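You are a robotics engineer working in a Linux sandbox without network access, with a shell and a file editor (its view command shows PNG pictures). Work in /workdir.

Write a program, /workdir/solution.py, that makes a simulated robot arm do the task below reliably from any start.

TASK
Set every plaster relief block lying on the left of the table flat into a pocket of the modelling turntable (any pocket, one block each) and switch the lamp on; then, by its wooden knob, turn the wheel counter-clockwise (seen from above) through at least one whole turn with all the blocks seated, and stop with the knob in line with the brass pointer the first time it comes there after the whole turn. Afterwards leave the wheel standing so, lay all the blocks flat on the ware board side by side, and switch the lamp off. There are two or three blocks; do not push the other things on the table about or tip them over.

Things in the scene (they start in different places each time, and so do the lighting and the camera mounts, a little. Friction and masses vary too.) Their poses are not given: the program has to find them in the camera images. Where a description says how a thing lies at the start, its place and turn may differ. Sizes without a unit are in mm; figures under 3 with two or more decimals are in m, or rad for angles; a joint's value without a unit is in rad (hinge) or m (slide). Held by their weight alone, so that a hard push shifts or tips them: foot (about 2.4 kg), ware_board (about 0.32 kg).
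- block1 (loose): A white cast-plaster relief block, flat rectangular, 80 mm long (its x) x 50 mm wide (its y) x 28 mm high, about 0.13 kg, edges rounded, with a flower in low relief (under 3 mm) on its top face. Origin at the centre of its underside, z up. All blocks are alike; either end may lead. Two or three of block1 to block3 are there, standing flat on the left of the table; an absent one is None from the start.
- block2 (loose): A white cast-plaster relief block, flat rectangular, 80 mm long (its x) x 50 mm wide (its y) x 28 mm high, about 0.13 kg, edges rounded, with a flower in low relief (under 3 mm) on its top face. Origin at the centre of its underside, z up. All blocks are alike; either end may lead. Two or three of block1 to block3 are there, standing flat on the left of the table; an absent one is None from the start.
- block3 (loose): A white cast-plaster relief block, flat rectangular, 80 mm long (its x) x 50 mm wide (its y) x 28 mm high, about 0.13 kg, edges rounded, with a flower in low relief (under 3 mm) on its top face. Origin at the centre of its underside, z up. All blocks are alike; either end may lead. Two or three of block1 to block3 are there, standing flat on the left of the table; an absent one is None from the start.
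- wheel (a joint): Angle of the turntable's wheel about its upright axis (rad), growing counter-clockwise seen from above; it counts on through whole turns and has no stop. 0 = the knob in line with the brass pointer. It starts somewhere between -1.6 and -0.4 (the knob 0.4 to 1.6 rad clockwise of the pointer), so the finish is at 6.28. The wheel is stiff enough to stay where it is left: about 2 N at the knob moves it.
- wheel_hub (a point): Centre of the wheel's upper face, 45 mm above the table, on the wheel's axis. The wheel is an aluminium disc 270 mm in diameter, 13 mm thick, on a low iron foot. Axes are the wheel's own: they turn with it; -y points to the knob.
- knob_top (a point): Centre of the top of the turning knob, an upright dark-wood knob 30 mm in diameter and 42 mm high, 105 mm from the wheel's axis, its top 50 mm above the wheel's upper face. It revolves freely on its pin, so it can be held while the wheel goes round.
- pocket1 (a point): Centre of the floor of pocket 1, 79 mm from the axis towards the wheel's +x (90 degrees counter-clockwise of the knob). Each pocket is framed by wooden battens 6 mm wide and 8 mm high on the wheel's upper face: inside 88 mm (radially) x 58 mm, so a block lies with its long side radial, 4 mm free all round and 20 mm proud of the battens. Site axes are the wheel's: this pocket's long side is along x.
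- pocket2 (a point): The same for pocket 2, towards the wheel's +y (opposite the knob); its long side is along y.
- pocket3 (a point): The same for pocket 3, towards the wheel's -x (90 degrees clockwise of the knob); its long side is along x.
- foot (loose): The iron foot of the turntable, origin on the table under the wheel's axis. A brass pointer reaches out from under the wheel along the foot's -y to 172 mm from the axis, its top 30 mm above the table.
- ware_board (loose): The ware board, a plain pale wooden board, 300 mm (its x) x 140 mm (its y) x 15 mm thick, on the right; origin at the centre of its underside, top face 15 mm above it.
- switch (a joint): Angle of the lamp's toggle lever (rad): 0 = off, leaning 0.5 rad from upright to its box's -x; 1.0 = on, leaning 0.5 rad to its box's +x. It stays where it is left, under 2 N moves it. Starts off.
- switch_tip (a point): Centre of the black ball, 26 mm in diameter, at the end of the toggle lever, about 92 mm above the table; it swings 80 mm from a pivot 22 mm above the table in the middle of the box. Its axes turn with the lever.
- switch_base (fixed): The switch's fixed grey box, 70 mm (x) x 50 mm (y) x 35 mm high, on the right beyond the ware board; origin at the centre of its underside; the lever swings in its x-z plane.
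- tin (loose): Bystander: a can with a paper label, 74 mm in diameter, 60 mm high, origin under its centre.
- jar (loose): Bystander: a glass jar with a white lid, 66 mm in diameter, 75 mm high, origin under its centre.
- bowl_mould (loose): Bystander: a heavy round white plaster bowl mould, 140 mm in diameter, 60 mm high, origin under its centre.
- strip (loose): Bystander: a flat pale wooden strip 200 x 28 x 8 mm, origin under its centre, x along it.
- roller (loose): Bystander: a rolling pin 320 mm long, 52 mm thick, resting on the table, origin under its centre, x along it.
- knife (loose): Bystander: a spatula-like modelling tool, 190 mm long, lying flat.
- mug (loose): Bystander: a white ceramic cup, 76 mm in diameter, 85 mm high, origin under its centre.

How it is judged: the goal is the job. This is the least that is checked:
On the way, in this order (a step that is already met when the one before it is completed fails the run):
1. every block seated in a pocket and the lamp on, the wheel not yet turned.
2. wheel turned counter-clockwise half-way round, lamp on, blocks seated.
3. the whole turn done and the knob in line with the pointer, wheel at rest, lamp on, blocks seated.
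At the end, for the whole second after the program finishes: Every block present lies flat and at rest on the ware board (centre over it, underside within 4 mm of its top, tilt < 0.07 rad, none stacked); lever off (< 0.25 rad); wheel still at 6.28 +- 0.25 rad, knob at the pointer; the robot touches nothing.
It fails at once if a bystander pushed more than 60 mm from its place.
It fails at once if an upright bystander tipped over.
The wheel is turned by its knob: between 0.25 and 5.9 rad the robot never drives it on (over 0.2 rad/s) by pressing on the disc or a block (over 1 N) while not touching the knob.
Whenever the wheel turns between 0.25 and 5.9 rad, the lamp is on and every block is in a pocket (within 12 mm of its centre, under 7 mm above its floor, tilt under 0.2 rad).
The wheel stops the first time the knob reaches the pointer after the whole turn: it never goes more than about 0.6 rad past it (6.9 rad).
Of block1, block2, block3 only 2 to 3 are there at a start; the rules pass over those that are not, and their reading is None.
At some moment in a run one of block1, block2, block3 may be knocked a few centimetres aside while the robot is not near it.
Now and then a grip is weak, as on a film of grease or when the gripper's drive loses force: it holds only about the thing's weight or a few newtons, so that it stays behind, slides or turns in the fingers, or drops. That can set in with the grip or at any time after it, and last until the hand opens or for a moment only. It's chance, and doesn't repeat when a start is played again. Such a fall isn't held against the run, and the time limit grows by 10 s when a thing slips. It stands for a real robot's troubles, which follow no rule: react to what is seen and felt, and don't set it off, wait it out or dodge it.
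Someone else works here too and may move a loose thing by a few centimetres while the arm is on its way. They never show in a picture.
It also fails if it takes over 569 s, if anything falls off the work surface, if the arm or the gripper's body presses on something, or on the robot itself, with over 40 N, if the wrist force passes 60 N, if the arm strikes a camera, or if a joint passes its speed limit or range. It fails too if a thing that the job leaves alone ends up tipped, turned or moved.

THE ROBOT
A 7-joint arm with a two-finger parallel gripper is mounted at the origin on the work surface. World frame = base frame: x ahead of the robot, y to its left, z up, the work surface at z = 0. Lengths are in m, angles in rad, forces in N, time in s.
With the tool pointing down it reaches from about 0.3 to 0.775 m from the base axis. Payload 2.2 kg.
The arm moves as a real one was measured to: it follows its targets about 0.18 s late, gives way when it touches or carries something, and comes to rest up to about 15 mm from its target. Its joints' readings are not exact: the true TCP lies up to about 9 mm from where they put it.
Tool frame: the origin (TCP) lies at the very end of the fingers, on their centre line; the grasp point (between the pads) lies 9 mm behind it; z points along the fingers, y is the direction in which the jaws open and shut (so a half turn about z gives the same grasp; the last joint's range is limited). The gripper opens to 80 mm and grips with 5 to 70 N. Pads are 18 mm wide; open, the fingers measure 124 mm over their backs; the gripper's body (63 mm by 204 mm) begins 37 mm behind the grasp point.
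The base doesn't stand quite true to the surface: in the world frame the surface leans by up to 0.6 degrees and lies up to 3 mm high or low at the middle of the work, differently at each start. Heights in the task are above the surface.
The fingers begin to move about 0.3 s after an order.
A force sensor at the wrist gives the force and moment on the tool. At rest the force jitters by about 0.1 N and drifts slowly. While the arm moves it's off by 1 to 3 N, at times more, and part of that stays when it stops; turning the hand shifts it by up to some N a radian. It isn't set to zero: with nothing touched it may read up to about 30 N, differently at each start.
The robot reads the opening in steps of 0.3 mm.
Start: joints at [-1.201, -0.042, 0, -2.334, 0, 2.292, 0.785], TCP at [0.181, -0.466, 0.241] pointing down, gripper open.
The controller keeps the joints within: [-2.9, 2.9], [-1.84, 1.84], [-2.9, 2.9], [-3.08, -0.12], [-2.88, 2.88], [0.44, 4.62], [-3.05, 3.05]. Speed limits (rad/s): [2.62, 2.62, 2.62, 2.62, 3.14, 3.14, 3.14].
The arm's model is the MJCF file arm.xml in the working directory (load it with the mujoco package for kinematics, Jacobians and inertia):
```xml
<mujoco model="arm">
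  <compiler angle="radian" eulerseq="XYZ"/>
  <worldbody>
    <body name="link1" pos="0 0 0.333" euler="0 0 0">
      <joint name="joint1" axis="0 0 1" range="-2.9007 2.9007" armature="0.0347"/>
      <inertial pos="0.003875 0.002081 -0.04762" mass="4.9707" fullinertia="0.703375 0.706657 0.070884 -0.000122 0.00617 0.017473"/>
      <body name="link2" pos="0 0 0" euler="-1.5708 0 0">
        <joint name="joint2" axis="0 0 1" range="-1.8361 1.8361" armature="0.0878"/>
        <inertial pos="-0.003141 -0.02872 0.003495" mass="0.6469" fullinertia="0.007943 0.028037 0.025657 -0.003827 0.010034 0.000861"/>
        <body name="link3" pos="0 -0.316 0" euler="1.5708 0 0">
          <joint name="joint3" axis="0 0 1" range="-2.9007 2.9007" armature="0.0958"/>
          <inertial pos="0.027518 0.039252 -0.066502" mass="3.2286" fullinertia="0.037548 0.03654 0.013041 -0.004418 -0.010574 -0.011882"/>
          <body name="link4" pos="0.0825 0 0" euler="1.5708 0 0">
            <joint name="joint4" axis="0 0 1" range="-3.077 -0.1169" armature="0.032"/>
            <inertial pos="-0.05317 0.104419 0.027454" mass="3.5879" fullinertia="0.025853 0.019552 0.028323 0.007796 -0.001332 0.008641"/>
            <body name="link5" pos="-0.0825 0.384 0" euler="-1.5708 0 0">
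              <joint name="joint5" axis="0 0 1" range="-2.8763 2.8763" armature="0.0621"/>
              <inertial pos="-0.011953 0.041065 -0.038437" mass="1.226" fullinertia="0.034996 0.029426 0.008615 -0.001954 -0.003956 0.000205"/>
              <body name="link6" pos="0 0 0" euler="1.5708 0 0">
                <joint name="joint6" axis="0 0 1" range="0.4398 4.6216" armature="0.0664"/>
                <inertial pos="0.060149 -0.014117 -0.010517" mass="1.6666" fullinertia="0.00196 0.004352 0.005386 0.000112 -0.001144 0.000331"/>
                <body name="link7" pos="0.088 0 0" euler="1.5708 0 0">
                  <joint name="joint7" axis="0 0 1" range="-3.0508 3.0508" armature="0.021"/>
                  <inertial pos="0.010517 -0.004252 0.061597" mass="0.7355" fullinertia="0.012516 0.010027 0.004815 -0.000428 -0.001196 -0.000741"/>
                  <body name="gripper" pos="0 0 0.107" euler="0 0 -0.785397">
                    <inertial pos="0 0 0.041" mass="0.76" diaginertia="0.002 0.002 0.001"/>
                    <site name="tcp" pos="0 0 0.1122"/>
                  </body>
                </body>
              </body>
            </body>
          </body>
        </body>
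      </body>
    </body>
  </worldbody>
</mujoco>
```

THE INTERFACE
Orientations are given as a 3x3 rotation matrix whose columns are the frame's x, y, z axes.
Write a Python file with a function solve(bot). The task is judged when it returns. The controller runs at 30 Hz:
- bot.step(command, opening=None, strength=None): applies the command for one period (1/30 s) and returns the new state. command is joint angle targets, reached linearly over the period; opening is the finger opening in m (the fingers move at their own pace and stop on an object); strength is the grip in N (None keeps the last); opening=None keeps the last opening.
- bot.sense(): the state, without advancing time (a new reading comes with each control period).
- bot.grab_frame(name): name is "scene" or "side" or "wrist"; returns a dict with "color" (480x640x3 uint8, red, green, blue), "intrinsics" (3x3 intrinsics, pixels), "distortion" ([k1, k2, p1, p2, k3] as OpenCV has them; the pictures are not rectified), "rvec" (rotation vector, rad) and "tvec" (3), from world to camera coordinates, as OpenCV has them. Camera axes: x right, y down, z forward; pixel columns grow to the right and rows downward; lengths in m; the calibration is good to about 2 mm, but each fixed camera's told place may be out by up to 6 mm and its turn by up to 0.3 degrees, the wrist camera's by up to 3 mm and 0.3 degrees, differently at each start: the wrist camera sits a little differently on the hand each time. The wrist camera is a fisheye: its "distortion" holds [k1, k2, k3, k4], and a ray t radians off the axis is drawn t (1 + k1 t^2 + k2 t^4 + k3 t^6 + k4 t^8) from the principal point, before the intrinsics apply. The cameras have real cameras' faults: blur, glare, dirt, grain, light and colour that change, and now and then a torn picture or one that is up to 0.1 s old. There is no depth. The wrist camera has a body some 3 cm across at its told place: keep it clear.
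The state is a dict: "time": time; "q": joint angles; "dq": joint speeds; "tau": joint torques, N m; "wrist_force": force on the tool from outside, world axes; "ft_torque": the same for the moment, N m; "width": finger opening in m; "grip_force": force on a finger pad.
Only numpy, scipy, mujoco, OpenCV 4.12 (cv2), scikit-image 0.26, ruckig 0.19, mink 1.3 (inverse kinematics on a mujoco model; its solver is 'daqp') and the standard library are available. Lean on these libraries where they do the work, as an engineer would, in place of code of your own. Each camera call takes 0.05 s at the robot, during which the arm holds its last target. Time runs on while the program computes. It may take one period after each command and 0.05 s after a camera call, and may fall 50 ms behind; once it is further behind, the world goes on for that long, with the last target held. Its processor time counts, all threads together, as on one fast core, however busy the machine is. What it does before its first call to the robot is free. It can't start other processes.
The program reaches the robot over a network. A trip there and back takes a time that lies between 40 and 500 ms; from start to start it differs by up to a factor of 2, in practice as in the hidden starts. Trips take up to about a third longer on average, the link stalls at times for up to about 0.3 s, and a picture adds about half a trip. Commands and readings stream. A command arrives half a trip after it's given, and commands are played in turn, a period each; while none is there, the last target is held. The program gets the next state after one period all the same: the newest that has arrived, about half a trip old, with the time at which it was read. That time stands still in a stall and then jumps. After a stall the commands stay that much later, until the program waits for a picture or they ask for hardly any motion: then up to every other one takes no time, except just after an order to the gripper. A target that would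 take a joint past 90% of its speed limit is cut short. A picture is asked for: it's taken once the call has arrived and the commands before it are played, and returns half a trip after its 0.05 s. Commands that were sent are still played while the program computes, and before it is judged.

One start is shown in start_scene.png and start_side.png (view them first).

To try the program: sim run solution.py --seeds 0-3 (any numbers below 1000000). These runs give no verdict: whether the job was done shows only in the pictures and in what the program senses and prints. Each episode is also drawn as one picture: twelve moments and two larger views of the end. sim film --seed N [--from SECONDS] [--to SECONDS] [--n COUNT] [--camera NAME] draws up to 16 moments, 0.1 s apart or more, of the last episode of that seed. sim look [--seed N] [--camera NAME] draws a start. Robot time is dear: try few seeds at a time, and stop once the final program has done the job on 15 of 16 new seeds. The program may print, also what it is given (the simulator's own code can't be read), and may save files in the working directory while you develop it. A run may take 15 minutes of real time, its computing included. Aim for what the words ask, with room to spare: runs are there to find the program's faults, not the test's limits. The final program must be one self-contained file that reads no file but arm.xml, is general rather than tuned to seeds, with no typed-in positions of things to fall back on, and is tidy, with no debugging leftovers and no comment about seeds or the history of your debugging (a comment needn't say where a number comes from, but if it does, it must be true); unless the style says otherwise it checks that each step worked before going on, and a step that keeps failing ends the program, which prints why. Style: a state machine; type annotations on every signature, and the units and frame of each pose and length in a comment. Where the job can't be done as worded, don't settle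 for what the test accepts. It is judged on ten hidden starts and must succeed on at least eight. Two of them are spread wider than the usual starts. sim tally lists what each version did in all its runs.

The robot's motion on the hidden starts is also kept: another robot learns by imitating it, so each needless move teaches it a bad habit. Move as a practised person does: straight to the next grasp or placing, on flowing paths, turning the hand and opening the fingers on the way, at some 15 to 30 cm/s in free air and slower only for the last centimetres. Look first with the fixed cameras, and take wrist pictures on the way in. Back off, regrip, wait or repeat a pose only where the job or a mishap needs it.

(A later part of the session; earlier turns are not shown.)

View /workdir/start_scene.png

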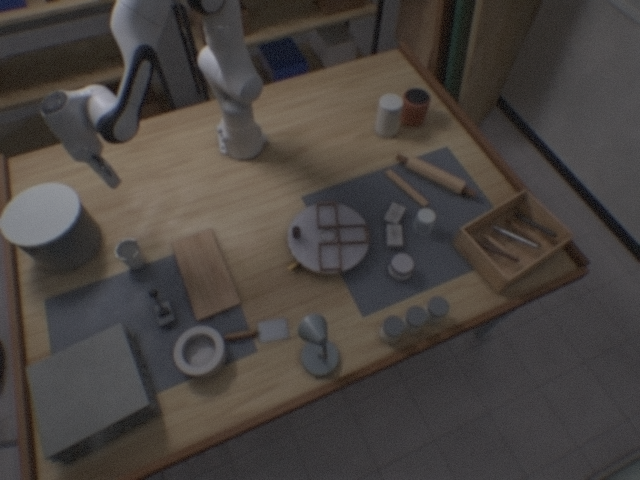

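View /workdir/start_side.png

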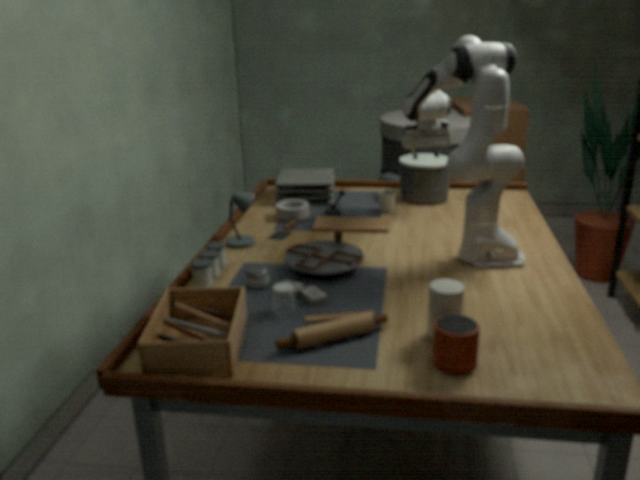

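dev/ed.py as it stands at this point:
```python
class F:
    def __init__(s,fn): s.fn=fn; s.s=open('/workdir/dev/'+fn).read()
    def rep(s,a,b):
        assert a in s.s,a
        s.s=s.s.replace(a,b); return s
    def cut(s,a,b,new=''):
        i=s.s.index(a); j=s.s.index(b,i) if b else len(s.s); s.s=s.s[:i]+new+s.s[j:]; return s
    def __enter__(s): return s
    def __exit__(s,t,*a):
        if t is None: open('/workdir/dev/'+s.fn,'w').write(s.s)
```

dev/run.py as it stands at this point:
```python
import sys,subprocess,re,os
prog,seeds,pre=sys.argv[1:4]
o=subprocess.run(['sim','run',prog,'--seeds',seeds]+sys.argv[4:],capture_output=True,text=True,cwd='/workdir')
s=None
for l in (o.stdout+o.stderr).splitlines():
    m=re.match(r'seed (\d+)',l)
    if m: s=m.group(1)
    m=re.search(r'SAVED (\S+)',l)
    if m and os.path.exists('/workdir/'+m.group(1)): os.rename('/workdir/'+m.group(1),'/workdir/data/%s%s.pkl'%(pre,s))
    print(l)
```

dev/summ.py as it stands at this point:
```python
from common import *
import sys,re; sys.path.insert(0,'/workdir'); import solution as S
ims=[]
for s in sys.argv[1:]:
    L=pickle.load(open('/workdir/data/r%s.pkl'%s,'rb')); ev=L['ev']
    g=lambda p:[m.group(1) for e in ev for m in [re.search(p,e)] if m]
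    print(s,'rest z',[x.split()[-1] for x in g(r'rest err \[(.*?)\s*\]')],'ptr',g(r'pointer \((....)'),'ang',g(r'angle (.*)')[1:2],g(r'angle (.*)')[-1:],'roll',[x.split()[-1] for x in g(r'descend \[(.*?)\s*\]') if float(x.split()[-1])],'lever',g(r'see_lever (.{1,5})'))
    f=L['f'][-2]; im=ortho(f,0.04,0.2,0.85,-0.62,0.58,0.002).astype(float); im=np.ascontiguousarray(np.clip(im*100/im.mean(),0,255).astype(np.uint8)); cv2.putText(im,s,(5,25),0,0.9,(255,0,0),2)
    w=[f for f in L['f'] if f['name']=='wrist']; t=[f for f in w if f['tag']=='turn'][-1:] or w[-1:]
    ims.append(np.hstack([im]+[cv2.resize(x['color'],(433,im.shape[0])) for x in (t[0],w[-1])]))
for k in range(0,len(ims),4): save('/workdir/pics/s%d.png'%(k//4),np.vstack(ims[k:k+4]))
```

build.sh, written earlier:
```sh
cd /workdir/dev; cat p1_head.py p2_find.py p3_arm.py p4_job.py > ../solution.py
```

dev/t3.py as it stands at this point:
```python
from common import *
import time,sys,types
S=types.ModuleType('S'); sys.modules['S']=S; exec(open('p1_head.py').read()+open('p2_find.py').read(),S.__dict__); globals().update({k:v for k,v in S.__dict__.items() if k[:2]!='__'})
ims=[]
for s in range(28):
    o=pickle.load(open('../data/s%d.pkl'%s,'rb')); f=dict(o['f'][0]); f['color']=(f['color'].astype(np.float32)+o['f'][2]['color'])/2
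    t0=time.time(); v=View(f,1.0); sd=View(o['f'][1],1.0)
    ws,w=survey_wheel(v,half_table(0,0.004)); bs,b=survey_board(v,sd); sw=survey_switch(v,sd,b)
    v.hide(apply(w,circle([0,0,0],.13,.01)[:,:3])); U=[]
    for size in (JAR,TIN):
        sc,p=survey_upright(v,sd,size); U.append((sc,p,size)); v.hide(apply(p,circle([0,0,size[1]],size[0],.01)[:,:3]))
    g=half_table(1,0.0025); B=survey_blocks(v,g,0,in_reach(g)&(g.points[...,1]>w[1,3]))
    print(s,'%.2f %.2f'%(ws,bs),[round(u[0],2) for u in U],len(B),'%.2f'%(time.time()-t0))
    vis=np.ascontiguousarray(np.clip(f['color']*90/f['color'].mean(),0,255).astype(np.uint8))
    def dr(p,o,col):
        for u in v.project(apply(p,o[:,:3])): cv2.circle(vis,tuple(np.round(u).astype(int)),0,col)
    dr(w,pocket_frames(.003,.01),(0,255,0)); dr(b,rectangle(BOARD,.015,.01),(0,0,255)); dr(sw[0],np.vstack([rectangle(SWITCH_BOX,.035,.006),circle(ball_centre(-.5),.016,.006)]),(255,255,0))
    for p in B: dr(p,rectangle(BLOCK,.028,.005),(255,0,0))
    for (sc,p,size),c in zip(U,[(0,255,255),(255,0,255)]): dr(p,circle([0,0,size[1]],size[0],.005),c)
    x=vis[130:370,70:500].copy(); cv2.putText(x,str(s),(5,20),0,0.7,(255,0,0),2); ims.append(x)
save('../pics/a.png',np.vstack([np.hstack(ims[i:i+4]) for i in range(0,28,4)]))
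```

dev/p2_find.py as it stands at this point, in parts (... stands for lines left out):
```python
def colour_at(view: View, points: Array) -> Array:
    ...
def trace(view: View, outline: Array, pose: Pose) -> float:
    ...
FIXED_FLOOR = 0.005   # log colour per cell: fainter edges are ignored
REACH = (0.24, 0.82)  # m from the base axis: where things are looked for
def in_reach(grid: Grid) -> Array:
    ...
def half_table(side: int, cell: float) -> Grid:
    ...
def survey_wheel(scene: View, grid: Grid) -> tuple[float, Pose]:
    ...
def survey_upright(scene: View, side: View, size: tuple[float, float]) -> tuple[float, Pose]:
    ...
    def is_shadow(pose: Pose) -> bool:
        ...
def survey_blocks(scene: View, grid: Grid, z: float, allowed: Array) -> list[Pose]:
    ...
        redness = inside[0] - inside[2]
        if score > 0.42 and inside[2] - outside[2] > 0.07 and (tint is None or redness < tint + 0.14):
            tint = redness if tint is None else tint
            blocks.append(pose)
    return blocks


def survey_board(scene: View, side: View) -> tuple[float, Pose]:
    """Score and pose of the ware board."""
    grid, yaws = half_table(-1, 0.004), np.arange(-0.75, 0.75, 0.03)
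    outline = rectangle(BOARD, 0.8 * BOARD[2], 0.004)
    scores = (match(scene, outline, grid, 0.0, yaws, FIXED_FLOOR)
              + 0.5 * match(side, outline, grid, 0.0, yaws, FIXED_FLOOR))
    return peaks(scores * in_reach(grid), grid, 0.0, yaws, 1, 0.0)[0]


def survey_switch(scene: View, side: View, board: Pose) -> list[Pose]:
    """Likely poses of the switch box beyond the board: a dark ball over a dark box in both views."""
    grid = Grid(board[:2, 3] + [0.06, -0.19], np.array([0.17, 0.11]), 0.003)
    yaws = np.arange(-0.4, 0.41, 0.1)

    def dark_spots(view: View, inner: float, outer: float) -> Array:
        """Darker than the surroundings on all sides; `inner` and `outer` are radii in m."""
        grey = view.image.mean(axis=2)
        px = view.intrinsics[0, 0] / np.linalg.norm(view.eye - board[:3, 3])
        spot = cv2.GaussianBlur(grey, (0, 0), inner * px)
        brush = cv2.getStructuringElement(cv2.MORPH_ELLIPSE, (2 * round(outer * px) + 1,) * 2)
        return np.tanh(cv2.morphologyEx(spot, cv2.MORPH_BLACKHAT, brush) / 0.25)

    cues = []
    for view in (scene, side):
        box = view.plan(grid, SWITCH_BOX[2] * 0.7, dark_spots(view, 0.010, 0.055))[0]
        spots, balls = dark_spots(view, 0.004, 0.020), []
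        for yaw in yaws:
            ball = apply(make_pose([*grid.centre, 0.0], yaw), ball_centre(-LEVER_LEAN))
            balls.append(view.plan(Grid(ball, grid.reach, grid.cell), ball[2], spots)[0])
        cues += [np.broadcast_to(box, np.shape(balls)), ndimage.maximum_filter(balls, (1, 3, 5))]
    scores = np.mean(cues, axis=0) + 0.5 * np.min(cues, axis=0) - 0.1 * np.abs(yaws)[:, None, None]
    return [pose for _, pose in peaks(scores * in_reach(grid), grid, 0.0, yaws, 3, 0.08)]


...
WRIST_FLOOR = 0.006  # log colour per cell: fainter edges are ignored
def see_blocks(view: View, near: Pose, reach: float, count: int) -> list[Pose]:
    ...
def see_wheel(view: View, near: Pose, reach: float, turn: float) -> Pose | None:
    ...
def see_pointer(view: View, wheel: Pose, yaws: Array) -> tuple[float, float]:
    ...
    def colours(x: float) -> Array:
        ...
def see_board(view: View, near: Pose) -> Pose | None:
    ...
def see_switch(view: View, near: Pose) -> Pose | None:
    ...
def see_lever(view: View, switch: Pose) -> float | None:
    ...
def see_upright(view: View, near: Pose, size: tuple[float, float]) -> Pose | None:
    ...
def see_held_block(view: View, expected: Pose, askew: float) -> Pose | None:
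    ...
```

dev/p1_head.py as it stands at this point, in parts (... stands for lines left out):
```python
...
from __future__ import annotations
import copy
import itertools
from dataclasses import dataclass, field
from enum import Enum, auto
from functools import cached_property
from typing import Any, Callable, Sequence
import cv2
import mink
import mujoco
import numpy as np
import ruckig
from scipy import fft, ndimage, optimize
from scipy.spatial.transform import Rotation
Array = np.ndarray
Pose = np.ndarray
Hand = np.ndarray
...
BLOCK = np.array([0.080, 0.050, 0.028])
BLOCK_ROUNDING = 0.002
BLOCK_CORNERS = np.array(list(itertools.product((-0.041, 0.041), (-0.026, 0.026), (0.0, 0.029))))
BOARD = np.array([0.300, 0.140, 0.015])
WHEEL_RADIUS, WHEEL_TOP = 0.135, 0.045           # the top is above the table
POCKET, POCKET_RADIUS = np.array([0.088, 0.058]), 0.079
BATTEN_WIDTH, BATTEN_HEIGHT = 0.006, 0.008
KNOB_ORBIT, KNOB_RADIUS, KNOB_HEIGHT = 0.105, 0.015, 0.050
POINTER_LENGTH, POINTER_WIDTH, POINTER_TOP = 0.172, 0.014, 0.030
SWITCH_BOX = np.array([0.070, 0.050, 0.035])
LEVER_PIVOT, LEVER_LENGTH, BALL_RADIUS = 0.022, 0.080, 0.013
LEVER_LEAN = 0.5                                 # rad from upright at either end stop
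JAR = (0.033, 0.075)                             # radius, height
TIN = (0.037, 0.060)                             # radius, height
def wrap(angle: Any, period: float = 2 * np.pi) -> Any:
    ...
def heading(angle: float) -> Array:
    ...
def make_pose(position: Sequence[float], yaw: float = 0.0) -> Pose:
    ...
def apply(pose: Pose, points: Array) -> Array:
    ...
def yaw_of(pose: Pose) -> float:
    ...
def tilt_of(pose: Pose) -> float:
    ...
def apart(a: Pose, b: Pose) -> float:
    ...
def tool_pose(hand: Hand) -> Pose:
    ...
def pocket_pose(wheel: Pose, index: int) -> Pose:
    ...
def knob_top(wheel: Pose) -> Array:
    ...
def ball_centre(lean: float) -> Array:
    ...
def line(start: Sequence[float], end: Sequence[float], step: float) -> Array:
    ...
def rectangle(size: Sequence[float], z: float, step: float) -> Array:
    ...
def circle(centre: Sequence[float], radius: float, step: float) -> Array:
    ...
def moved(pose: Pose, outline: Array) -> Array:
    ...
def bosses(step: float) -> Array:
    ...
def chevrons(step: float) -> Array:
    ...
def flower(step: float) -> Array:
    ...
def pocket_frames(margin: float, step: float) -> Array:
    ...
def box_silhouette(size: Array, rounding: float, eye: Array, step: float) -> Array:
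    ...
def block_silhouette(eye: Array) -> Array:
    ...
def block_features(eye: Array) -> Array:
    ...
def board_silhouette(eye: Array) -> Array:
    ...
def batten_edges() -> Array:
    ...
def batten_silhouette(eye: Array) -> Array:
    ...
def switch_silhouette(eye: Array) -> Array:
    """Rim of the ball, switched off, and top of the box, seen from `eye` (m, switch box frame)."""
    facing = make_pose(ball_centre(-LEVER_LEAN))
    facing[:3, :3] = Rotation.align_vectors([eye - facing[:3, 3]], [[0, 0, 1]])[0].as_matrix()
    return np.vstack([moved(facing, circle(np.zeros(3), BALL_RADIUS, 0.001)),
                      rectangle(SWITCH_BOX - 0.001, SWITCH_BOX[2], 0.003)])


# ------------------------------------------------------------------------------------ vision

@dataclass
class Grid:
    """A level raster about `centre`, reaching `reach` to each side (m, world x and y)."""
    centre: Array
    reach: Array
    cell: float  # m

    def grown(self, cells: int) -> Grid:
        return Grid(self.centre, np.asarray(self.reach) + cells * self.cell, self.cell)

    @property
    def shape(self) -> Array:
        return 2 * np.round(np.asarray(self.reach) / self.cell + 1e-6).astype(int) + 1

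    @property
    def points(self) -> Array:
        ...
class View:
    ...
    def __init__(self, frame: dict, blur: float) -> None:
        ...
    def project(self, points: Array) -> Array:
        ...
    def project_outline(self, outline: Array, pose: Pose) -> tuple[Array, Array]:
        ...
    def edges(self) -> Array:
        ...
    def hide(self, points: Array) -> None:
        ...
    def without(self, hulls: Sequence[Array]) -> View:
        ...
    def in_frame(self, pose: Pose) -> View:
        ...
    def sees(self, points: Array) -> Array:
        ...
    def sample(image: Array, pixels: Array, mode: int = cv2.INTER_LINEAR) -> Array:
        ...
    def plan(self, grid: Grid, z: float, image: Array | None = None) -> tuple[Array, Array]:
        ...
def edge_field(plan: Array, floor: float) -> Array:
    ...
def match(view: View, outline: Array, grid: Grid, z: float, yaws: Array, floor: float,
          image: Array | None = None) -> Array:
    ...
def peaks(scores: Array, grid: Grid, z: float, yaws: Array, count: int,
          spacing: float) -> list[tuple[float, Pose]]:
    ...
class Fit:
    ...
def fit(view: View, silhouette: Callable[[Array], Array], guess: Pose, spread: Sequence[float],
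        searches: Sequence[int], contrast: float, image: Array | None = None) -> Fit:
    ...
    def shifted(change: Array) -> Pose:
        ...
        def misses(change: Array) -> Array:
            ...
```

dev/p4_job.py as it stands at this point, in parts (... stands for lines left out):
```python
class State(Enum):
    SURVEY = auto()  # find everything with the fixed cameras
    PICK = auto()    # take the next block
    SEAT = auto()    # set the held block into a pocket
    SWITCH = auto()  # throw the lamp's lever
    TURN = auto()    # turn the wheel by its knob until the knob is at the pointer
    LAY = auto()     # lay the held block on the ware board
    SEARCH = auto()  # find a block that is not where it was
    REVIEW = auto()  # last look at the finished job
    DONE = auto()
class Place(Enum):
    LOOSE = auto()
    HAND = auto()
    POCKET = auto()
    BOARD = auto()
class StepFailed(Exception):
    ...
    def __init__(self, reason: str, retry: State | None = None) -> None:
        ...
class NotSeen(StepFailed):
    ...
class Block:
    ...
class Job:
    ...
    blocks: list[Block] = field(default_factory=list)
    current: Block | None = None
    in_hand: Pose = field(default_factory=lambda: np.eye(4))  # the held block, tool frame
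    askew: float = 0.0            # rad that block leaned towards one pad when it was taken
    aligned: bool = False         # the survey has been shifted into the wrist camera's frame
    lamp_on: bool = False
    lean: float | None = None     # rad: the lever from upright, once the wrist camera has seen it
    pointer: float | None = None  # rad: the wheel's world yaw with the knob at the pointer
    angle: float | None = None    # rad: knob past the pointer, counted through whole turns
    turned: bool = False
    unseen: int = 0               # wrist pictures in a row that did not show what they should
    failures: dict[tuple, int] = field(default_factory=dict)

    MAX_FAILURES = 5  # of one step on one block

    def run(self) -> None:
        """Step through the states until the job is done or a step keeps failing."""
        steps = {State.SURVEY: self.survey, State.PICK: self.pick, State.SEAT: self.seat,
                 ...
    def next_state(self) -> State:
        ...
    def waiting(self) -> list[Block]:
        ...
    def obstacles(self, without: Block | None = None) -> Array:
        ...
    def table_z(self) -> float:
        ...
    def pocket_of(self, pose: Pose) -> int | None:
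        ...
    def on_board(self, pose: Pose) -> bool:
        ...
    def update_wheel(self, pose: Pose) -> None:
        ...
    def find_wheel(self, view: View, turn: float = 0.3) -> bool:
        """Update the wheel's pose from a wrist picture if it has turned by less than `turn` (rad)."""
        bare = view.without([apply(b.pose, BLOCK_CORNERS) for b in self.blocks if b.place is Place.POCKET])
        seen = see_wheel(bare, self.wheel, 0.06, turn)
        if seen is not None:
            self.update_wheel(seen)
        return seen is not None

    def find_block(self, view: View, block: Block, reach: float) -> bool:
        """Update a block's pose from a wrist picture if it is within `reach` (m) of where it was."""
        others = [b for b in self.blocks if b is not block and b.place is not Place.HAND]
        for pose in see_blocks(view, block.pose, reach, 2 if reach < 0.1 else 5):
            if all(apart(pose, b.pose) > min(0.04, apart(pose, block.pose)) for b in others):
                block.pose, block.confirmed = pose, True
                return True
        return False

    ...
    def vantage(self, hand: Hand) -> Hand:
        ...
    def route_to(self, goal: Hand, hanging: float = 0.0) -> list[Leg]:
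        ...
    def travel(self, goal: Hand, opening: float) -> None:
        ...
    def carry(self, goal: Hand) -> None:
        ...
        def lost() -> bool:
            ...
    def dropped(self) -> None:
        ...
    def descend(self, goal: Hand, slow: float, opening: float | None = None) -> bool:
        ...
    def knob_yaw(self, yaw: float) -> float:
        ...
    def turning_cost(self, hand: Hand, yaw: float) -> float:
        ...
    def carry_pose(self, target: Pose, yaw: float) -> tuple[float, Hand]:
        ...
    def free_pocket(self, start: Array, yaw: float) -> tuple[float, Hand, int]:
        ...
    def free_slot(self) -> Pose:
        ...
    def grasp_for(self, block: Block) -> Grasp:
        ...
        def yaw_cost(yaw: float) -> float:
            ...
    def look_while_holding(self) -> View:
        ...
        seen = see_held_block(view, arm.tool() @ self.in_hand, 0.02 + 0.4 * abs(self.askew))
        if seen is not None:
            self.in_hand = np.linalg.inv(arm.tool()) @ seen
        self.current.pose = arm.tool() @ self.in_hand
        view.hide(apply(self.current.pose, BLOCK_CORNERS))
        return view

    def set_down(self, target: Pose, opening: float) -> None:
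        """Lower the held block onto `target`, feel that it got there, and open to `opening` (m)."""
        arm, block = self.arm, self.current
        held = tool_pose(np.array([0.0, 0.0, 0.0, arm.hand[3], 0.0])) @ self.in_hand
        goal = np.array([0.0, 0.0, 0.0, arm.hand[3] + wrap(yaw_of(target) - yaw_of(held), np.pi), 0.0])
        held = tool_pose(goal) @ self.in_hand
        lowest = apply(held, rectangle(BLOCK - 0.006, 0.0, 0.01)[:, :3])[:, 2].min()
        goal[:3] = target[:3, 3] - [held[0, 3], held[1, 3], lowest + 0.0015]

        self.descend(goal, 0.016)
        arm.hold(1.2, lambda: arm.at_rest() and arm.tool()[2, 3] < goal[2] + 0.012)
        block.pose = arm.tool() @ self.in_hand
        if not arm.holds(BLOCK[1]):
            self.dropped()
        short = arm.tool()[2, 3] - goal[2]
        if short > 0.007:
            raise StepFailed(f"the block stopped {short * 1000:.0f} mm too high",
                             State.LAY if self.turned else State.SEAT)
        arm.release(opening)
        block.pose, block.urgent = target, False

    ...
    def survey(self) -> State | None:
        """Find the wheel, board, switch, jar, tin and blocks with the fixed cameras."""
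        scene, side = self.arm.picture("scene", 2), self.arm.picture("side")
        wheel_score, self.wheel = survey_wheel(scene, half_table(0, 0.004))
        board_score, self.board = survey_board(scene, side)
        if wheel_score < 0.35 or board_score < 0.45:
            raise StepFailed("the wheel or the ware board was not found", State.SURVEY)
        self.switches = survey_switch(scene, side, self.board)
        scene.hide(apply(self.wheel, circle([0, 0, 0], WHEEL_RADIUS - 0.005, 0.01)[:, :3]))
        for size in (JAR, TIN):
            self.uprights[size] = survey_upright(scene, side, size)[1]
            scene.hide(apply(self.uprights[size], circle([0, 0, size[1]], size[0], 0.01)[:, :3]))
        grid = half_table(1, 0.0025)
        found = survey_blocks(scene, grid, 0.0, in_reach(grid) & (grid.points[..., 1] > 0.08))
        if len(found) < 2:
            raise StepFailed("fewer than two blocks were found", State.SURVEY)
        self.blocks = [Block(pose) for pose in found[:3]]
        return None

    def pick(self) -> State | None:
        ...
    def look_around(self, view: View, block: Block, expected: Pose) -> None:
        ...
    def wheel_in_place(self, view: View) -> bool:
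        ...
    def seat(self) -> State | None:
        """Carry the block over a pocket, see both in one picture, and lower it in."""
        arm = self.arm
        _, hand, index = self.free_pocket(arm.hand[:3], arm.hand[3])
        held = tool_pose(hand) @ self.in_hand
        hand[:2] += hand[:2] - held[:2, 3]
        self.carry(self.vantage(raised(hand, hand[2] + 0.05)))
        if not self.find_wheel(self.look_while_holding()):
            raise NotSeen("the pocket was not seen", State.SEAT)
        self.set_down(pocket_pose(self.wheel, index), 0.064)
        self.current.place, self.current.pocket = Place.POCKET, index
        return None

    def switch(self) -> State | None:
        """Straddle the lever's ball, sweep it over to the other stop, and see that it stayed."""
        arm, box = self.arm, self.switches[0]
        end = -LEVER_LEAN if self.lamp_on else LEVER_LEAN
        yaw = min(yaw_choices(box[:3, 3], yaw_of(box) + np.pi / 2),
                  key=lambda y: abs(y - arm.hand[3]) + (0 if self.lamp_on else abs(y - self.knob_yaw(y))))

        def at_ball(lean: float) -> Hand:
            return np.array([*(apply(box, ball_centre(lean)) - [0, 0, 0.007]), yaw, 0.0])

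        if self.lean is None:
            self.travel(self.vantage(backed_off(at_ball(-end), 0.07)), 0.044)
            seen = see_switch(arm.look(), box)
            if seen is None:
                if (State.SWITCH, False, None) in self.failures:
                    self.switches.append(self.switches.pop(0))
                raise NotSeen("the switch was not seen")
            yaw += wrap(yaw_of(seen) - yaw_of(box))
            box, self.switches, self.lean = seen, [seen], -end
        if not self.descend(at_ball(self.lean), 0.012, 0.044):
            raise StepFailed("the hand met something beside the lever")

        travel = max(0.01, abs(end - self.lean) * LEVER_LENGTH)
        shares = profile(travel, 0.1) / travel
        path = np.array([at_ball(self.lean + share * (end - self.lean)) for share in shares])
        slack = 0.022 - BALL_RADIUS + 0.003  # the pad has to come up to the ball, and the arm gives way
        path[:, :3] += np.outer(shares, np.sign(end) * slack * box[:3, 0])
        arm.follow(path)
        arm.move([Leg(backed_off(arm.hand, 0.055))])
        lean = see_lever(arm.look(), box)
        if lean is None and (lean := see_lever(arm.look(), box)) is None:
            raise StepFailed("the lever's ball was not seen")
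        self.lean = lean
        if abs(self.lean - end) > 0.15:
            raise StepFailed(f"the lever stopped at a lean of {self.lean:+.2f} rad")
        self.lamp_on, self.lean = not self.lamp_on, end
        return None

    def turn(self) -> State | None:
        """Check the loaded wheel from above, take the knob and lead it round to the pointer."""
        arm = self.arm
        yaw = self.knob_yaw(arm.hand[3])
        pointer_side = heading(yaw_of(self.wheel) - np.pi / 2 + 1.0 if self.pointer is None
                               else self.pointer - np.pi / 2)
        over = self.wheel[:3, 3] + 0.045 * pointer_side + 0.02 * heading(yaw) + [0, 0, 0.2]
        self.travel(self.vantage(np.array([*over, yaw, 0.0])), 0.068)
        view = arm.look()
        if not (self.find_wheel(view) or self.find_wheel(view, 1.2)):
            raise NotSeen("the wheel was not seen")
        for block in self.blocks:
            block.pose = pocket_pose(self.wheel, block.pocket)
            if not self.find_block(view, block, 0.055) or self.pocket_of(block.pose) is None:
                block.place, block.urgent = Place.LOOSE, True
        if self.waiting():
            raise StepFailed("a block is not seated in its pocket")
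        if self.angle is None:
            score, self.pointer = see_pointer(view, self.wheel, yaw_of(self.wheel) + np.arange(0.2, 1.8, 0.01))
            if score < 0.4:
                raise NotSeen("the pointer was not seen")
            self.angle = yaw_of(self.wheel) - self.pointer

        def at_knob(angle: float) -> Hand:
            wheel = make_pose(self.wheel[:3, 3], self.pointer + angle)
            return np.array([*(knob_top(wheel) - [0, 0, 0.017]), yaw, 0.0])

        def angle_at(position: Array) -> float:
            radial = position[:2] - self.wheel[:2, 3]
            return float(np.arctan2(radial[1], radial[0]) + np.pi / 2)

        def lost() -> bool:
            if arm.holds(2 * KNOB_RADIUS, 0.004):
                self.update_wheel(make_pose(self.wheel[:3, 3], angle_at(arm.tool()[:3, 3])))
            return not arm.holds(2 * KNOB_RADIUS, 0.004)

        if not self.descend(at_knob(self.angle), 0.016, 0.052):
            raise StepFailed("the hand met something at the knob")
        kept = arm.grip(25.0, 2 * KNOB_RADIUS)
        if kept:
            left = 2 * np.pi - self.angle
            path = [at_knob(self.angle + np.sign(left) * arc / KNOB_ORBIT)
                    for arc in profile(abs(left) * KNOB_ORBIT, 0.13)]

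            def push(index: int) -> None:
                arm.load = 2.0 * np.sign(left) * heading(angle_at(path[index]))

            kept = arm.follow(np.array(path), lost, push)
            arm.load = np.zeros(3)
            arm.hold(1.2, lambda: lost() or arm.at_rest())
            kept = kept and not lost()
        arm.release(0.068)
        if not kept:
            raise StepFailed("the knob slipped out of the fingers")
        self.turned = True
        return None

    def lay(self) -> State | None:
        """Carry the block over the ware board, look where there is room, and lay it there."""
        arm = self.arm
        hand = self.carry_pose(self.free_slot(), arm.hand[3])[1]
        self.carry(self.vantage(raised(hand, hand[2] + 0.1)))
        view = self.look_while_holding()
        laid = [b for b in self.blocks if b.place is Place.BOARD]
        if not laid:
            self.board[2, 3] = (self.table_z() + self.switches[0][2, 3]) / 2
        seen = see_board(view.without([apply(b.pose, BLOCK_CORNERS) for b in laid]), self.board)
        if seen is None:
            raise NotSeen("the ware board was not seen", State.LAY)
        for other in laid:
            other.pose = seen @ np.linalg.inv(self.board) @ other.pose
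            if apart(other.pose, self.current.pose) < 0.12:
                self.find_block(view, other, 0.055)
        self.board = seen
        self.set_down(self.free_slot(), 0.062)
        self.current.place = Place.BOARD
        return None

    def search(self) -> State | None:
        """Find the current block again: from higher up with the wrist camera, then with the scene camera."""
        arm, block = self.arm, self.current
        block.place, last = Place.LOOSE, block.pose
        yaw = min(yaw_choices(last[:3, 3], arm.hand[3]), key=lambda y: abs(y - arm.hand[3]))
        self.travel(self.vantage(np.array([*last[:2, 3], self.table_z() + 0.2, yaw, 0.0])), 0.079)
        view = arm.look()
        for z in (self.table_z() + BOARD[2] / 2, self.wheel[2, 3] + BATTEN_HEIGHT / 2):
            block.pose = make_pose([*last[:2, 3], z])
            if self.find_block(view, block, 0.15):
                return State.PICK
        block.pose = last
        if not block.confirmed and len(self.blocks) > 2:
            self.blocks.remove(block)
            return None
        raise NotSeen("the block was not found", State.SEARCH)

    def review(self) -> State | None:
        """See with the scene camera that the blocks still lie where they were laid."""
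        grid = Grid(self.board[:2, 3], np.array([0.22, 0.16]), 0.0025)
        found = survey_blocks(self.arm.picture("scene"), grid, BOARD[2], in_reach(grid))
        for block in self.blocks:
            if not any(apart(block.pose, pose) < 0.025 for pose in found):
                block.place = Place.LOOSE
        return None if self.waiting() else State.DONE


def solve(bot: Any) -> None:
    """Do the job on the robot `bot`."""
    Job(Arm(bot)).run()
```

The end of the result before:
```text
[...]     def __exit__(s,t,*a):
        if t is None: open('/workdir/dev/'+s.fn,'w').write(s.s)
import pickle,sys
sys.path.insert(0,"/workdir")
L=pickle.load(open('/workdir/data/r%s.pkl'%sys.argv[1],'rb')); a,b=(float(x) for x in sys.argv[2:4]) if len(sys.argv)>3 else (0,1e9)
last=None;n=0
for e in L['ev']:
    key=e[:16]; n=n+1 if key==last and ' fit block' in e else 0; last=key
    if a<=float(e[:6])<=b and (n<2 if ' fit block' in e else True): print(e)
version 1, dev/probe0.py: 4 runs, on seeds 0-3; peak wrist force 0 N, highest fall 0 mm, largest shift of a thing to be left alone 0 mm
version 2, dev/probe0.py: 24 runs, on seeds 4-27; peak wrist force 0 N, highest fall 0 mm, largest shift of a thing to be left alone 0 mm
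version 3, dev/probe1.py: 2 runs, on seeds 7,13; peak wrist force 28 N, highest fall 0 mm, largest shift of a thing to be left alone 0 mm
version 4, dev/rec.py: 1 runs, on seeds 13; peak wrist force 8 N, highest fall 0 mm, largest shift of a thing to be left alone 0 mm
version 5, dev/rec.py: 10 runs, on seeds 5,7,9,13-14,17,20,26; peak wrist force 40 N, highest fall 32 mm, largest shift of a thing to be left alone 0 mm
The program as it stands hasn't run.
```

```bash
cd /workdir/dev; cat > e1.py <<'EOF'
from ed import F
with F('p2_find.py') as f:
    f.cut('def survey_board(','def survey_switch(','''def survey_board(views: Sequence[View], grid: Grid) -> tuple[float, Pose]:
    """Score and pose of the ware board; a second view counts half."""
    outline, yaws = rectangle(BOARD, 0.8 * BOARD[2], 0.004), np.arange(-0.75, 0.75, 0.03)
    scores = sum(weight * match(view, outline, grid, 0.0, yaws, FIXED_FLOOR)
                 for view, weight in zip(views, (1.0, 0.5)))
    return peaks(scores * in_reach(grid), grid, 0.0, yaws, 1, 0.0)[0]


''')
with F('p1_head.py') as f:
    f.rep('''    def grown(self, cells: int) -> Grid:
''','''    def grown(self, cells: int) -> Grid:
        """The same raster with `cells` more cells on every side."""
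''')
    f.rep('''    def shape(self) -> Array:
''','''    def shape(self) -> Array:
        """Number of cells along x and y."""
''')
with F('p4_job.py') as f:
    f.rep('survey_board(scene, side)','survey_board([scene, side], half_table(-1, 0.004))')
    f.rep('''    turned: bool = False
''','''    turned: bool = False
    reviewed: bool = False
''')
    f.rep('''    def set_down(self, target: Pose, opening: float) -> None:
        """Lower the held block onto `target`, feel that it got there, and open to `opening` (m)."""''',
'''    def set_down(self, target: Pose, slack: float) -> None:
        """Lower the held block onto `target`, feel that it got to within `slack` (m), and let go."""''')
    f.rep('if short > 0.007:','if short > slack:').rep('arm.release(opening)\n        block.pose, block.urgent','arm.release(0.063)\n        block.pose, block.urgent')
    f.rep('self.set_down(pocket_pose(self.wheel, index), 0.064)','self.set_down(pocket_pose(self.wheel, index), 0.007)')
    f.rep('self.set_down(self.free_slot(), 0.062)','self.set_down(self.free_slot(), 0.012)')
    f.rep('''        for other in laid:
            other.pose = seen @ np.linalg.inv(self.board) @ other.pose
            if apart(other.pose, self.current.pose) < 0.12:
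                self.find_block(view, other, 0.055)
        self.board = seen
        self.set_down(self.free_slot(), 0.012)
        self.current.place = Place.BOARD
        return None
''','''        shift, self.board = seen @ np.linalg.inv(self.board), seen
        for other in laid:
            other.pose = shift @ other.pose
            if apart(other.pose, self.current.pose) < 0.12:
                self.find_block(view, other, 0.055)
        self.set_down(self.free_slot(), 0.012)
        self.current.place = Place.BOARD
        for other in laid:
            if not self.on_board(other.pose):
                other.place, other.urgent = Place.LOOSE, True
        return None
''')
    f.rep('"""Find the current block again: from higher up with the wrist camera, then with the scene camera."""','"""Find the current block again, with the wrist camera from higher up."""')
    f.cut('    def review(self)','def solve(','''    def review(self) -> State | None:
        """Stand clear, and see once with the scene camera that the blocks still lie on the board."""
        arm = self.arm
        if arm.hand[2] < self.table_z() + 0.09:
            arm.move([Leg(backed_off(arm.hand, 0.07))])
        if self.reviewed:
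            return State.DONE
        scene, self.reviewed = arm.picture("scene"), True
        board = survey_board([scene], Grid(self.board[:2, 3], np.array([0.06, 0.06]), 0.003))[1]
        grid = Grid(board[:2, 3], np.array([0.22, 0.16]), 0.0025)
        found = [self.board @ np.linalg.inv(board) @ pose
                 for pose in survey_blocks(scene, grid, BOARD[2], in_reach(grid))]
        for block in self.blocks:
            if not any(apart(block.pose, pose) < 0.04 and self.on_board(pose) for pose in found):
                block.place = Place.LOOSE
        return None if self.waiting() else State.DONE


''')
    f.cut('        if self.angle is None:\n            score, self.pointer','        def at_knob','''        self.find_pointer(view)
        left = 2 * np.pi - self.angle
        if abs(left) < 0.05:
            self.turned = True
            return None

''')
    f.rep('''            left = 2 * np.pi - self.angle
            path = [at_knob''','''            path = [at_knob''')
    f.rep('''    def find_block(self, view''','''    def find_pointer(self, view: View) -> None:
        """Measure the knob's angle from the pointer, keeping the count of whole turns."""
        first = self.angle is None
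        angles = np.arange(-0.2, -1.8, -0.01) if first else self.angle + np.arange(-0.3, 0.3, 0.01)
        score, pointer = see_pointer(view, self.wheel, yaw_of(self.wheel) - angles)
        if score > (0.4 if first else 0.7):
            self.angle = yaw_of(self.wheel) - pointer
        elif first:
            raise NotSeen("the pointer was not seen")

    def find_block(self, view''')
    f.rep('''    pointer: float | None = None  # rad: the wheel's world yaw with the knob at the pointer
''','')
    f.rep('''        pointer_side = heading(yaw_of(self.wheel) - np.pi / 2 + 1.0 if self.pointer is None
                               else self.pointer - np.pi / 2)
''','''        past = -1.0 if self.angle is None else self.angle
        pointer_side = heading(yaw_of(self.wheel) - np.pi / 2 - past)
''')
    f.rep('''        def at_knob(angle: float) -> Hand:
            wheel = make_pose(self.wheel[:3, 3], self.pointer + angle)
            return np.array([*(knob_top(wheel) - [0, 0, 0.017]), yaw, 0.0])
''','''        def at_knob(onward: float) -> Hand:
            wheel = make_pose(self.wheel[:3, 3], yaw_of(self.wheel) + onward)
            return np.array([*(knob_top(wheel) - [0, 0, 0.016]), yaw, 0.0])
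''')
    f.rep('self.descend(at_knob(self.angle), 0.016','self.descend(at_knob(0.0), 0.016')
    f.rep('at_knob(self.angle + np.sign(left) * arc / KNOB_ORBIT)','at_knob(np.sign(left) * arc / KNOB_ORBIT)')
    f.rep('slack = 0.022 - BALL_RADIUS + 0.003','slack = 0.022 - BALL_RADIUS + 0.002')
EOF
python e1.py; sh build.sh; grep -n "pointer" p4_job.py; python - <<'EOF'
import pickle,numpy as np,glob,sys
sys.path.insert(0,'/workdir')
for fn in sorted(glob.glob('/workdir/data/r*.pkl')):
    L=pickle.load(open(fn,'rb'))
    for e in L['ev']:
        if ' grip ' in e:
            k=int(e.split('k')[1].split('f')[0])
            print(fn[-8:],e[:6],[round(L['log'][min(i,len(L['log'])-1)][2]['grip_force']) for i in range(k-6,k+50,3)])
EOF
```

```text
9:    TURN = auto()    # turn the wheel by its knob until the knob is at the pointer
59:    angle: float | None = None    # rad: knob past the pointer, counted through whole turns
154:    def find_pointer(self, view: View) -> None:
155:        """Measure the knob's angle from the pointer, keeping the count of whole turns."""
158:        score, pointer = see_pointer(view, self.wheel, yaw_of(self.wheel) - angles)
160:            self.angle = yaw_of(self.wheel) - pointer
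162:            raise NotSeen("the pointer was not seen")
393:        """Check that the knob stands at the pointer, as long as it may still be turned there."""
396:            print(f"The knob stands {self.angle - 2 * np.pi:+.2f} rad from the pointer.")
453:        """Check the loaded wheel from above, take the knob and lead it round to the pointer."""
457:        pointer_side = heading(yaw_of(self.wheel) - np.pi / 2 - past)
458:        over = self.wheel[:3, 3] + 0.045 * pointer_side + 0.02 * heading(yaw) + [0, 0, 0.2]
469:        self.find_pointer(view)
/r13.pkl    8.8 [0, 35, 35, 35, 35, 35, 35, 35, 35, 35, 35, 35, 35, 35, 35, 35, 35, 35, 35]
/r13.pkl   22.8 [0, 35, 35, 35, 35, 35, 35, 35, 35, 35, 35, 35, 35, 35, 35, 35, 35, 35, 35]
/r13.pkl   33.3 [0, 35, 35, 35, 35, 35, 35, 35, 35, 35, 35, 35, 35, 35, 35, 35, 35, 35, 35]
/r13.pkl   55.7 [0, 35, 35, 35, 35, 35, 35, 35, 35, 35, 35, 35, 35, 35, 35, 35, 35, 35, 35]
/r13.pkl   69.2 [5, 25, 25, 25, 25, 25, 25, 25, 25, 25, 25, 25, 25, 25, 25, 25, 25, 25, 25]
/r13.pkl   81.4 [0, 35, 35, 7, 6, 6, 6, 6, 6, 6, 0, 0, 0, 0, 0, 0, 0, 0, 0]
/r13.pkl   88.0 [1, 35, 35, 35, 35, 35, 35, 35, 35, 35, 35, 17, 15, 15, 15, 15, 15, 15, 15]
/r13.pkl   98.6 [0, 35, 35, 35, 35, 35, 35, 35, 35, 35, 35, 35, 35, 35, 35, 35, 35, 35, 35]
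/r13.pkl  108.9 [0, 35, 35, 35, 35, 35, 35, 35, 35, 35, 35, 35, 35, 35, 35, 35, 35, 35, 35]
/r14.pkl    9.1 [0, 35, 35, 35, 35, 35, 35, 35, 35, 35, 35, 35, 35, 35, 35, 35, 35, 35, 35]
/r14.pkl   19.6 [0, 35, 35, 35, 14, 14, 14, 14, 14, 35, 35, 35, 35, 35, 35, 35, 35, 35, 35]
/r14.pkl   30.2 [1, 34, 34, 34, 34, 34, 34, 34, 34, 34, 34, 34, 34, 34, 34, 34, 34, 34, 34]
/r14.pkl   50.3 [0, 25, 25, 25, 25, 25, 25, 25, 25, 25, 25, 25, 25, 25, 25, 25, 25, 25, 25]
/r14.pkl   62.7 [0, 35, 35, 35, 35, 35, 35, 35, 35, 35, 35, 35, 35, 35, 35, 35, 35, 35, 35]
/r14.pkl   74.1 [0, 35, 35, 35, 35, 35, 35, 35, 35, 35, 35, 35, 35, 35, 35, 35, 35, 35, 35]
/r14.pkl   85.8 [0, 35, 35, 35, 35, 35, 35, 35, 35, 35, 35, 35, 35, 35, 35, 35, 35, 35, 35]
/r17.pkl   10.4 [0, 35, 35, 35, 35, 35, 35, 35, 35, 35, 35, 35, 35, 35, 35, 35, 35, 35, 35]
/r17.pkl   20.9 [0, 35, 35, 35, 35, 35, 35, 35, 35, 35, 35, 35, 35, 35, 35, 35, 35, 35, 35]
/r17.pkl   33.4 [0, 34, 20, 6, 6, 6, 6, 6, 6, 6, 6, 6, 0, 0, 0, 0, 0, 0, 0]
/r17.pkl   42.0 [0, 34, 34, 34, 34, 34, 34, 34, 34, 34, 34, 34, 34, 34, 34, 34, 34, 34, 34]
/r17.pkl   67.1 [0, 25, 25, 25, 25, 25, 25, 25, 25, 25, 25, 25, 25, 25, 25, 25, 25, 25, 25]
/r17.pkl   79.7 [0, 35, 35, 35, 35, 35, 35, 35, 35, 35, 35, 35, 35, 35, 35, 35, 35, 35, 35]
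/r17.pkl   91.5 [0, 35, 35, 35, 35, 35, 35, 35, 35, 35, 35, 35, 35, 35, 35, 35, 35, 35, 35]
/r17.pkl  103.5 [0, 35, 35, 35, 35, 35, 35, 35, 35, 35, 35, 35, 35, 35, 35, 35, 35, 35, 35]
/r20.pkl    9.5 [0, 35, 35, 35, 35, 35, 35, 35, 35, 35, 35, 35, 35, 35, 35, 35, 35, 35, 35]
/r20.pkl   19.4 [0, 35, 35, 35, 35, 35, 26, 14, 14, 14, 35, 35, 35, 35, 35, 35, 35, 35, 35]
/r20.pkl   29.8 [0, 34, 34, 34, 34, 34, 34, 34, 34, 34, 34, 34, 34, 34, 34, 34, 34, 34, 34]
/r20.pkl   48.8 [2, 25, 25, 25, 25, 25, 25, 25, 25, 25, 25, 25, 25, 25, 25, 25, 25, 25, 25]
/r20.pkl   60.7 [0, 35, 35, 35, 35, 35, 35, 35, 35, 35, 35, 35, 35, 35, 35, 35, 35, 35, 35]
/r20.pkl   71.6 [0, 35, 35, 35, 35, 35, 35, 35, 35, 35, 35, 35, 35, 35, 35, 35, 35, 35, 35]
/r20.pkl   82.7 [0, 35, 35, 35, 35, 35, 35, 35, 35, 35, 35, 35, 35, 35, 35, 35, 35, 35, 35]
/r26.pkl   10.5 [0, 35, 35, 35, 35, 35, 35, 35, 35, 35, 35, 35, 35, 35, 35, 35, 35, 35, 35]
/r26.pkl   21.1 [0, 35, 35, 35, 35, 35, 35, 35, 35, 35, 35, 35, 35, 35, 35, 35, 35, 35, 35]
/r26.pkl   41.5 [3, 25, 25, 25, 25, 25, 25, 25, 25, 25, 25, 25, 25, 25, 25, 25, 25, 25, 25]
/r26.pkl   53.5 [0, 35, 35, 35, 35, 35, 35, 35, 35, 35, 35, 35, 35, 35, 35, 35, 35, 35, 35]
/r26.pkl   65.3 [0, 35, 35, 35, 35, 35, 35, 35, 35, 35, 35, 35, 35, 35, 35, 35, 35, 35, 35]
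a/r5.pkl   10.4 [0, 35, 35, 24, 23, 23, 23, 23, 23, 23, 23, 35, 35, 35, 35, 35, 35, 35, 35]
a/r5.pkl   20.4 [0, 35, 35, 35, 35, 35, 35, 35, 35, 35, 35, 35, 35, 35, 35, 35, 35, 35, 35]
a/r5.pkl   32.7 [18, 11, 5, 5, 5, 5, 5, 5, 5, 5, 5, 1, 0, 0, 0, 0, 0, 0, 0]
a/r5.pkl   38.6 [0, 35, 35, 35, 35, 35, 35, 35, 35, 35, 35, 35, 35, 35, 35, 35, 35, 35, 35]
a/r5.pkl   60.0 [0, 25, 25, 25, 25, 25, 25, 25, 25, 25, 25, 25, 25, 25, 25, 25, 25, 25, 25]
a/r5.pkl   72.9 [0, 35, 35, 35, 35, 35, 35, 35, 35, 35, 35, 35, 35, 35, 35, 35, 35, 35, 35]
a/r5.pkl   87.1 [0, 35, 35, 35, 35, 35, 35, 35, 35, 35, 35, 35, 35, 35, 35, 35, 35, 35, 35]
a/r5.pkl  100.8 [0, 35, 35, 35, 35, 35, 35, 35, 35, 35, 35, 35, 35, 35, 35, 35, 35, 35, 35]
a/r7.pkl   10.1 [1, 35, 35, 35, 35, 24, 23, 23, 23, 23, 23, 23, 23, 23, 23, 23, 23, 23, 23]
a/r7.pkl   20.2 [0, 35, 35, 35, 35, 35, 35, 35, 35, 35, 35, 35, 35, 35, 35, 35, 35, 35, 35]
a/r7.pkl   40.9 [0, 25, 25, 25, 25, 25, 25, 25, 25, 25, 25, 25, 25, 25, 25, 25, 25, 25, 25]
a/r7.pkl   53.4 [0, 35, 35, 35, 35, 35, 35, 35, 35, 35, 35, 35, 35, 35, 35, 35, 35, 35, 35]
a/r7.pkl   65.8 [0, 35, 35, 35, 35, 35, 35, 35, 35, 35, 35, 35, 35, 35, 35, 35, 35, 35, 35]
a/r9.pkl    9.7 [0, 35, 35, 35, 35, 35, 35, 35, 35, 35, 35, 35, 35, 35, 35, 35, 35, 35, 35]
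a/r9.pkl   20.5 [0, 35, 35, 35, 35, 35, 35, 35, 35, 35, 35, 35, 35, 35, 35, 35, 35, 35, 35]
a/r9.pkl   31.8 [0, 34, 34, 34, 34, 34, 34, 34, 34, 34, 34, 34, 34, 34, 34, 34, 34, 34, 34]
a/r9.pkl   51.6 [0, 25, 25, 25, 25, 25, 25, 25, 25, 25, 25, 25, 25, 25, 25, 25, 25, 25, 25]
a/r9.pkl   64.2 [0, 35, 35, 35, 35, 35, 35, 35, 35, 35, 35, 35, 35, 35, 35, 35, 35, 35, 35]
a/r9.pkl   75.8 [0, 35, 35, 35, 35, 35, 35, 35, 35, 35, 35, 35, 35, 35, 35, 35, 35, 35, 35]
a/r9.pkl   87.2 [0, 35, 35, 35, 35, 35, 35, 35, 35, 35, 35, 35, 35, 35, 35, 35, 15, 35, 35]
```

```bash
cd /workdir/dev; cat > weak.py <<'EOF'
import pickle,numpy as np,glob,sys,itertools
sys.path.insert(0,'/workdir')
n=0
for fn in (['/workdir/data/r%s.pkl'%s for s in sys.argv[1:]] or sorted(glob.glob('/workdir/data/r*.pkl'))):
    L=pickle.load(open(fn,'rb')); log=L['log']
    for e in L['ev']:
        if ' grip True' in e:
            n+=1
            k=int(e.split('k')[1].split('f')[0]); j=k
            while j<len(log)-1 and log[j][4] is None: j+=1
            f=np.array([l[2]['grip_force'] for l in log[k:j]]); t=np.array([l[2]['time'] for l in log[k:j]]); w=np.array([l[2]['width'] for l in log[k:j]])
            nom=35 if w[0]>0.04 else 25
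            low=np.where(f<0.85*nom)[0]
            if len(low): print(fn.split('/')[-1],e[:6],'knob' if nom==25 else 'block','onset %.1f end %.1f of %.1f  f %.1f z %.3f minw %.3f'%(t[low[0]]-t[0],t[low[-1]]-t[0],t[-1]-t[0],f[low[min(4,len(low)-1)]],log[max(0,k+low[0]-15)][1][2],w.min()))
print(n,'grips')
EOF
python weak.py; python run.py dev/rec.py 100-103 r | grep -v 'drawn\|SAVED'; python summ.py 100 101 102 103; python weak.py 100 101 102 103
```

```text
r13.pkl   81.4 block onset 0.1 end 1.1 of 1.1  f 6.2 z 0.065 minw 0.000
r13.pkl   88.0 block onset 0.8 end 4.8 of 4.8  f 14.6 z 0.098 minw 0.050
r14.pkl   19.6 block onset 0.2 end 0.7 of 4.9  f 13.6 z 0.019 minw 0.050
r17.pkl   33.4 block onset 0.0 end 1.3 of 1.3  f 5.6 z 0.027 minw 0.000
r20.pkl   19.4 block onset 0.4 end 0.7 of 4.4  f 13.8 z 0.026 minw 0.050
r5.pkl   10.4 block onset 0.1 end 0.8 of 4.2  f 23.2 z 0.018 minw 0.050
r5.pkl   32.7 block onset 0.0 end 1.2 of 1.2  f 5.3 z 0.020 minw 0.001
r7.pkl   10.1 block onset 0.3 end 4.6 of 4.6  f 23.0 z 0.022 minw 0.050
r9.pkl   87.2 block onset 1.4 end 1.4 of 5.4  f 7.2 z 0.140 minw 0.050
56 grips
seed 100: ran (51.48 s, 2.67 s of it while the program computed)
  peaks (forces smoothed over 0.04 s; joint_speed as a share of its limit): {'wrist_N': 53.11, 'joint_speed': 0.68}; upsets: ['block2 knocked at 8.7 s']
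  printed:
    21.3 s, PICK: the fingers missed the block
    33.6 s, PICK: the block is not where it was
    37.8 s, PICK: the block is not where it was
    39.8 s, SEARCH: the block was not found
    41.8 s, SEARCH: the block was not found
    44.0 s, SEARCH: the block was not found
    46.0 s, SEARCH: the block was not found
    47.9 s, SEARCH: the block was not found
    Giving up: SEARCH keeps failing (the block was not found).
seed 101: ran (53.59 s, 2.31 s of it while the program computed)
  peaks (forces smoothed over 0.04 s; joint_speed as a share of its limit): {'wrist_N': 8.34, 'joint_speed': 0.64}; upsets: ['block1 knocked at 32.5 s']
  printed:
    34.1 s, TURN: a block is not seated in its pocket
    38.3 s, TURN: a block is not seated in its pocket
    42.5 s, TURN: a block is not seated in its pocket
    46.7 s, TURN: a block is not seated in its pocket
    50.9 s, TURN: a block is not seated in its pocket
    Giving up: TURN keeps failing (a block is not seated in its pocket).
seed 102: ran (60.76 s, 1.89 s of it while the program computed)
  peaks (forces smoothed over 0.04 s; joint_speed as a share of its limit): {'wrist_N': 11.02, 'joint_speed': 0.61}; upsets: ['block1 was moved 26 mm at 6.3 s', 'block3 knocked at 17.4 s']
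  printed:
    38.1 s, TURN: a block is not seated in its pocket
    42.9 s, TURN: a block is not seated in its pocket
    47.7 s, TURN: a block is not seated in its pocket
    52.6 s, TURN: a block is not seated in its pocket
    57.3 s, TURN: a block is not seated in its pocket
    Giving up: TURN keeps failing (a block is not seated in its pocket).
seed 103: ran (108.84 s, 2.06 s of it while the program computed)
  peaks (forces smoothed over 0.04 s; joint_speed as a share of its limit): {'wrist_N': 9.31, 'joint_speed': 0.45}; upsets: ['block1 was moved 18 mm at 6.1 s', 'block2 knocked at 30.0 s']
  printed:
    Job done after 105.4 s.
4 run
100 rest z ['2.', '6.7'] ptr [] ang [] [] roll ['-0.1'] lever []
101 rest z ['3.5', '1.4'] ptr [] ang [] [] roll [] lever ['-0.50', '0.494']
102 rest z ['-1.7', '2.6'] ptr [] ang [] [] roll [] lever ['-0.50', '0.500']
103 rest z ['-1.4', '-0.3', '3.5', '0.6', '0.3', '0.8'] ptr ['1.17'] ang ['6.298'] ['6.300'] roll [] lever ['-0.49', '0.504', '-0.48']
13 grips
```

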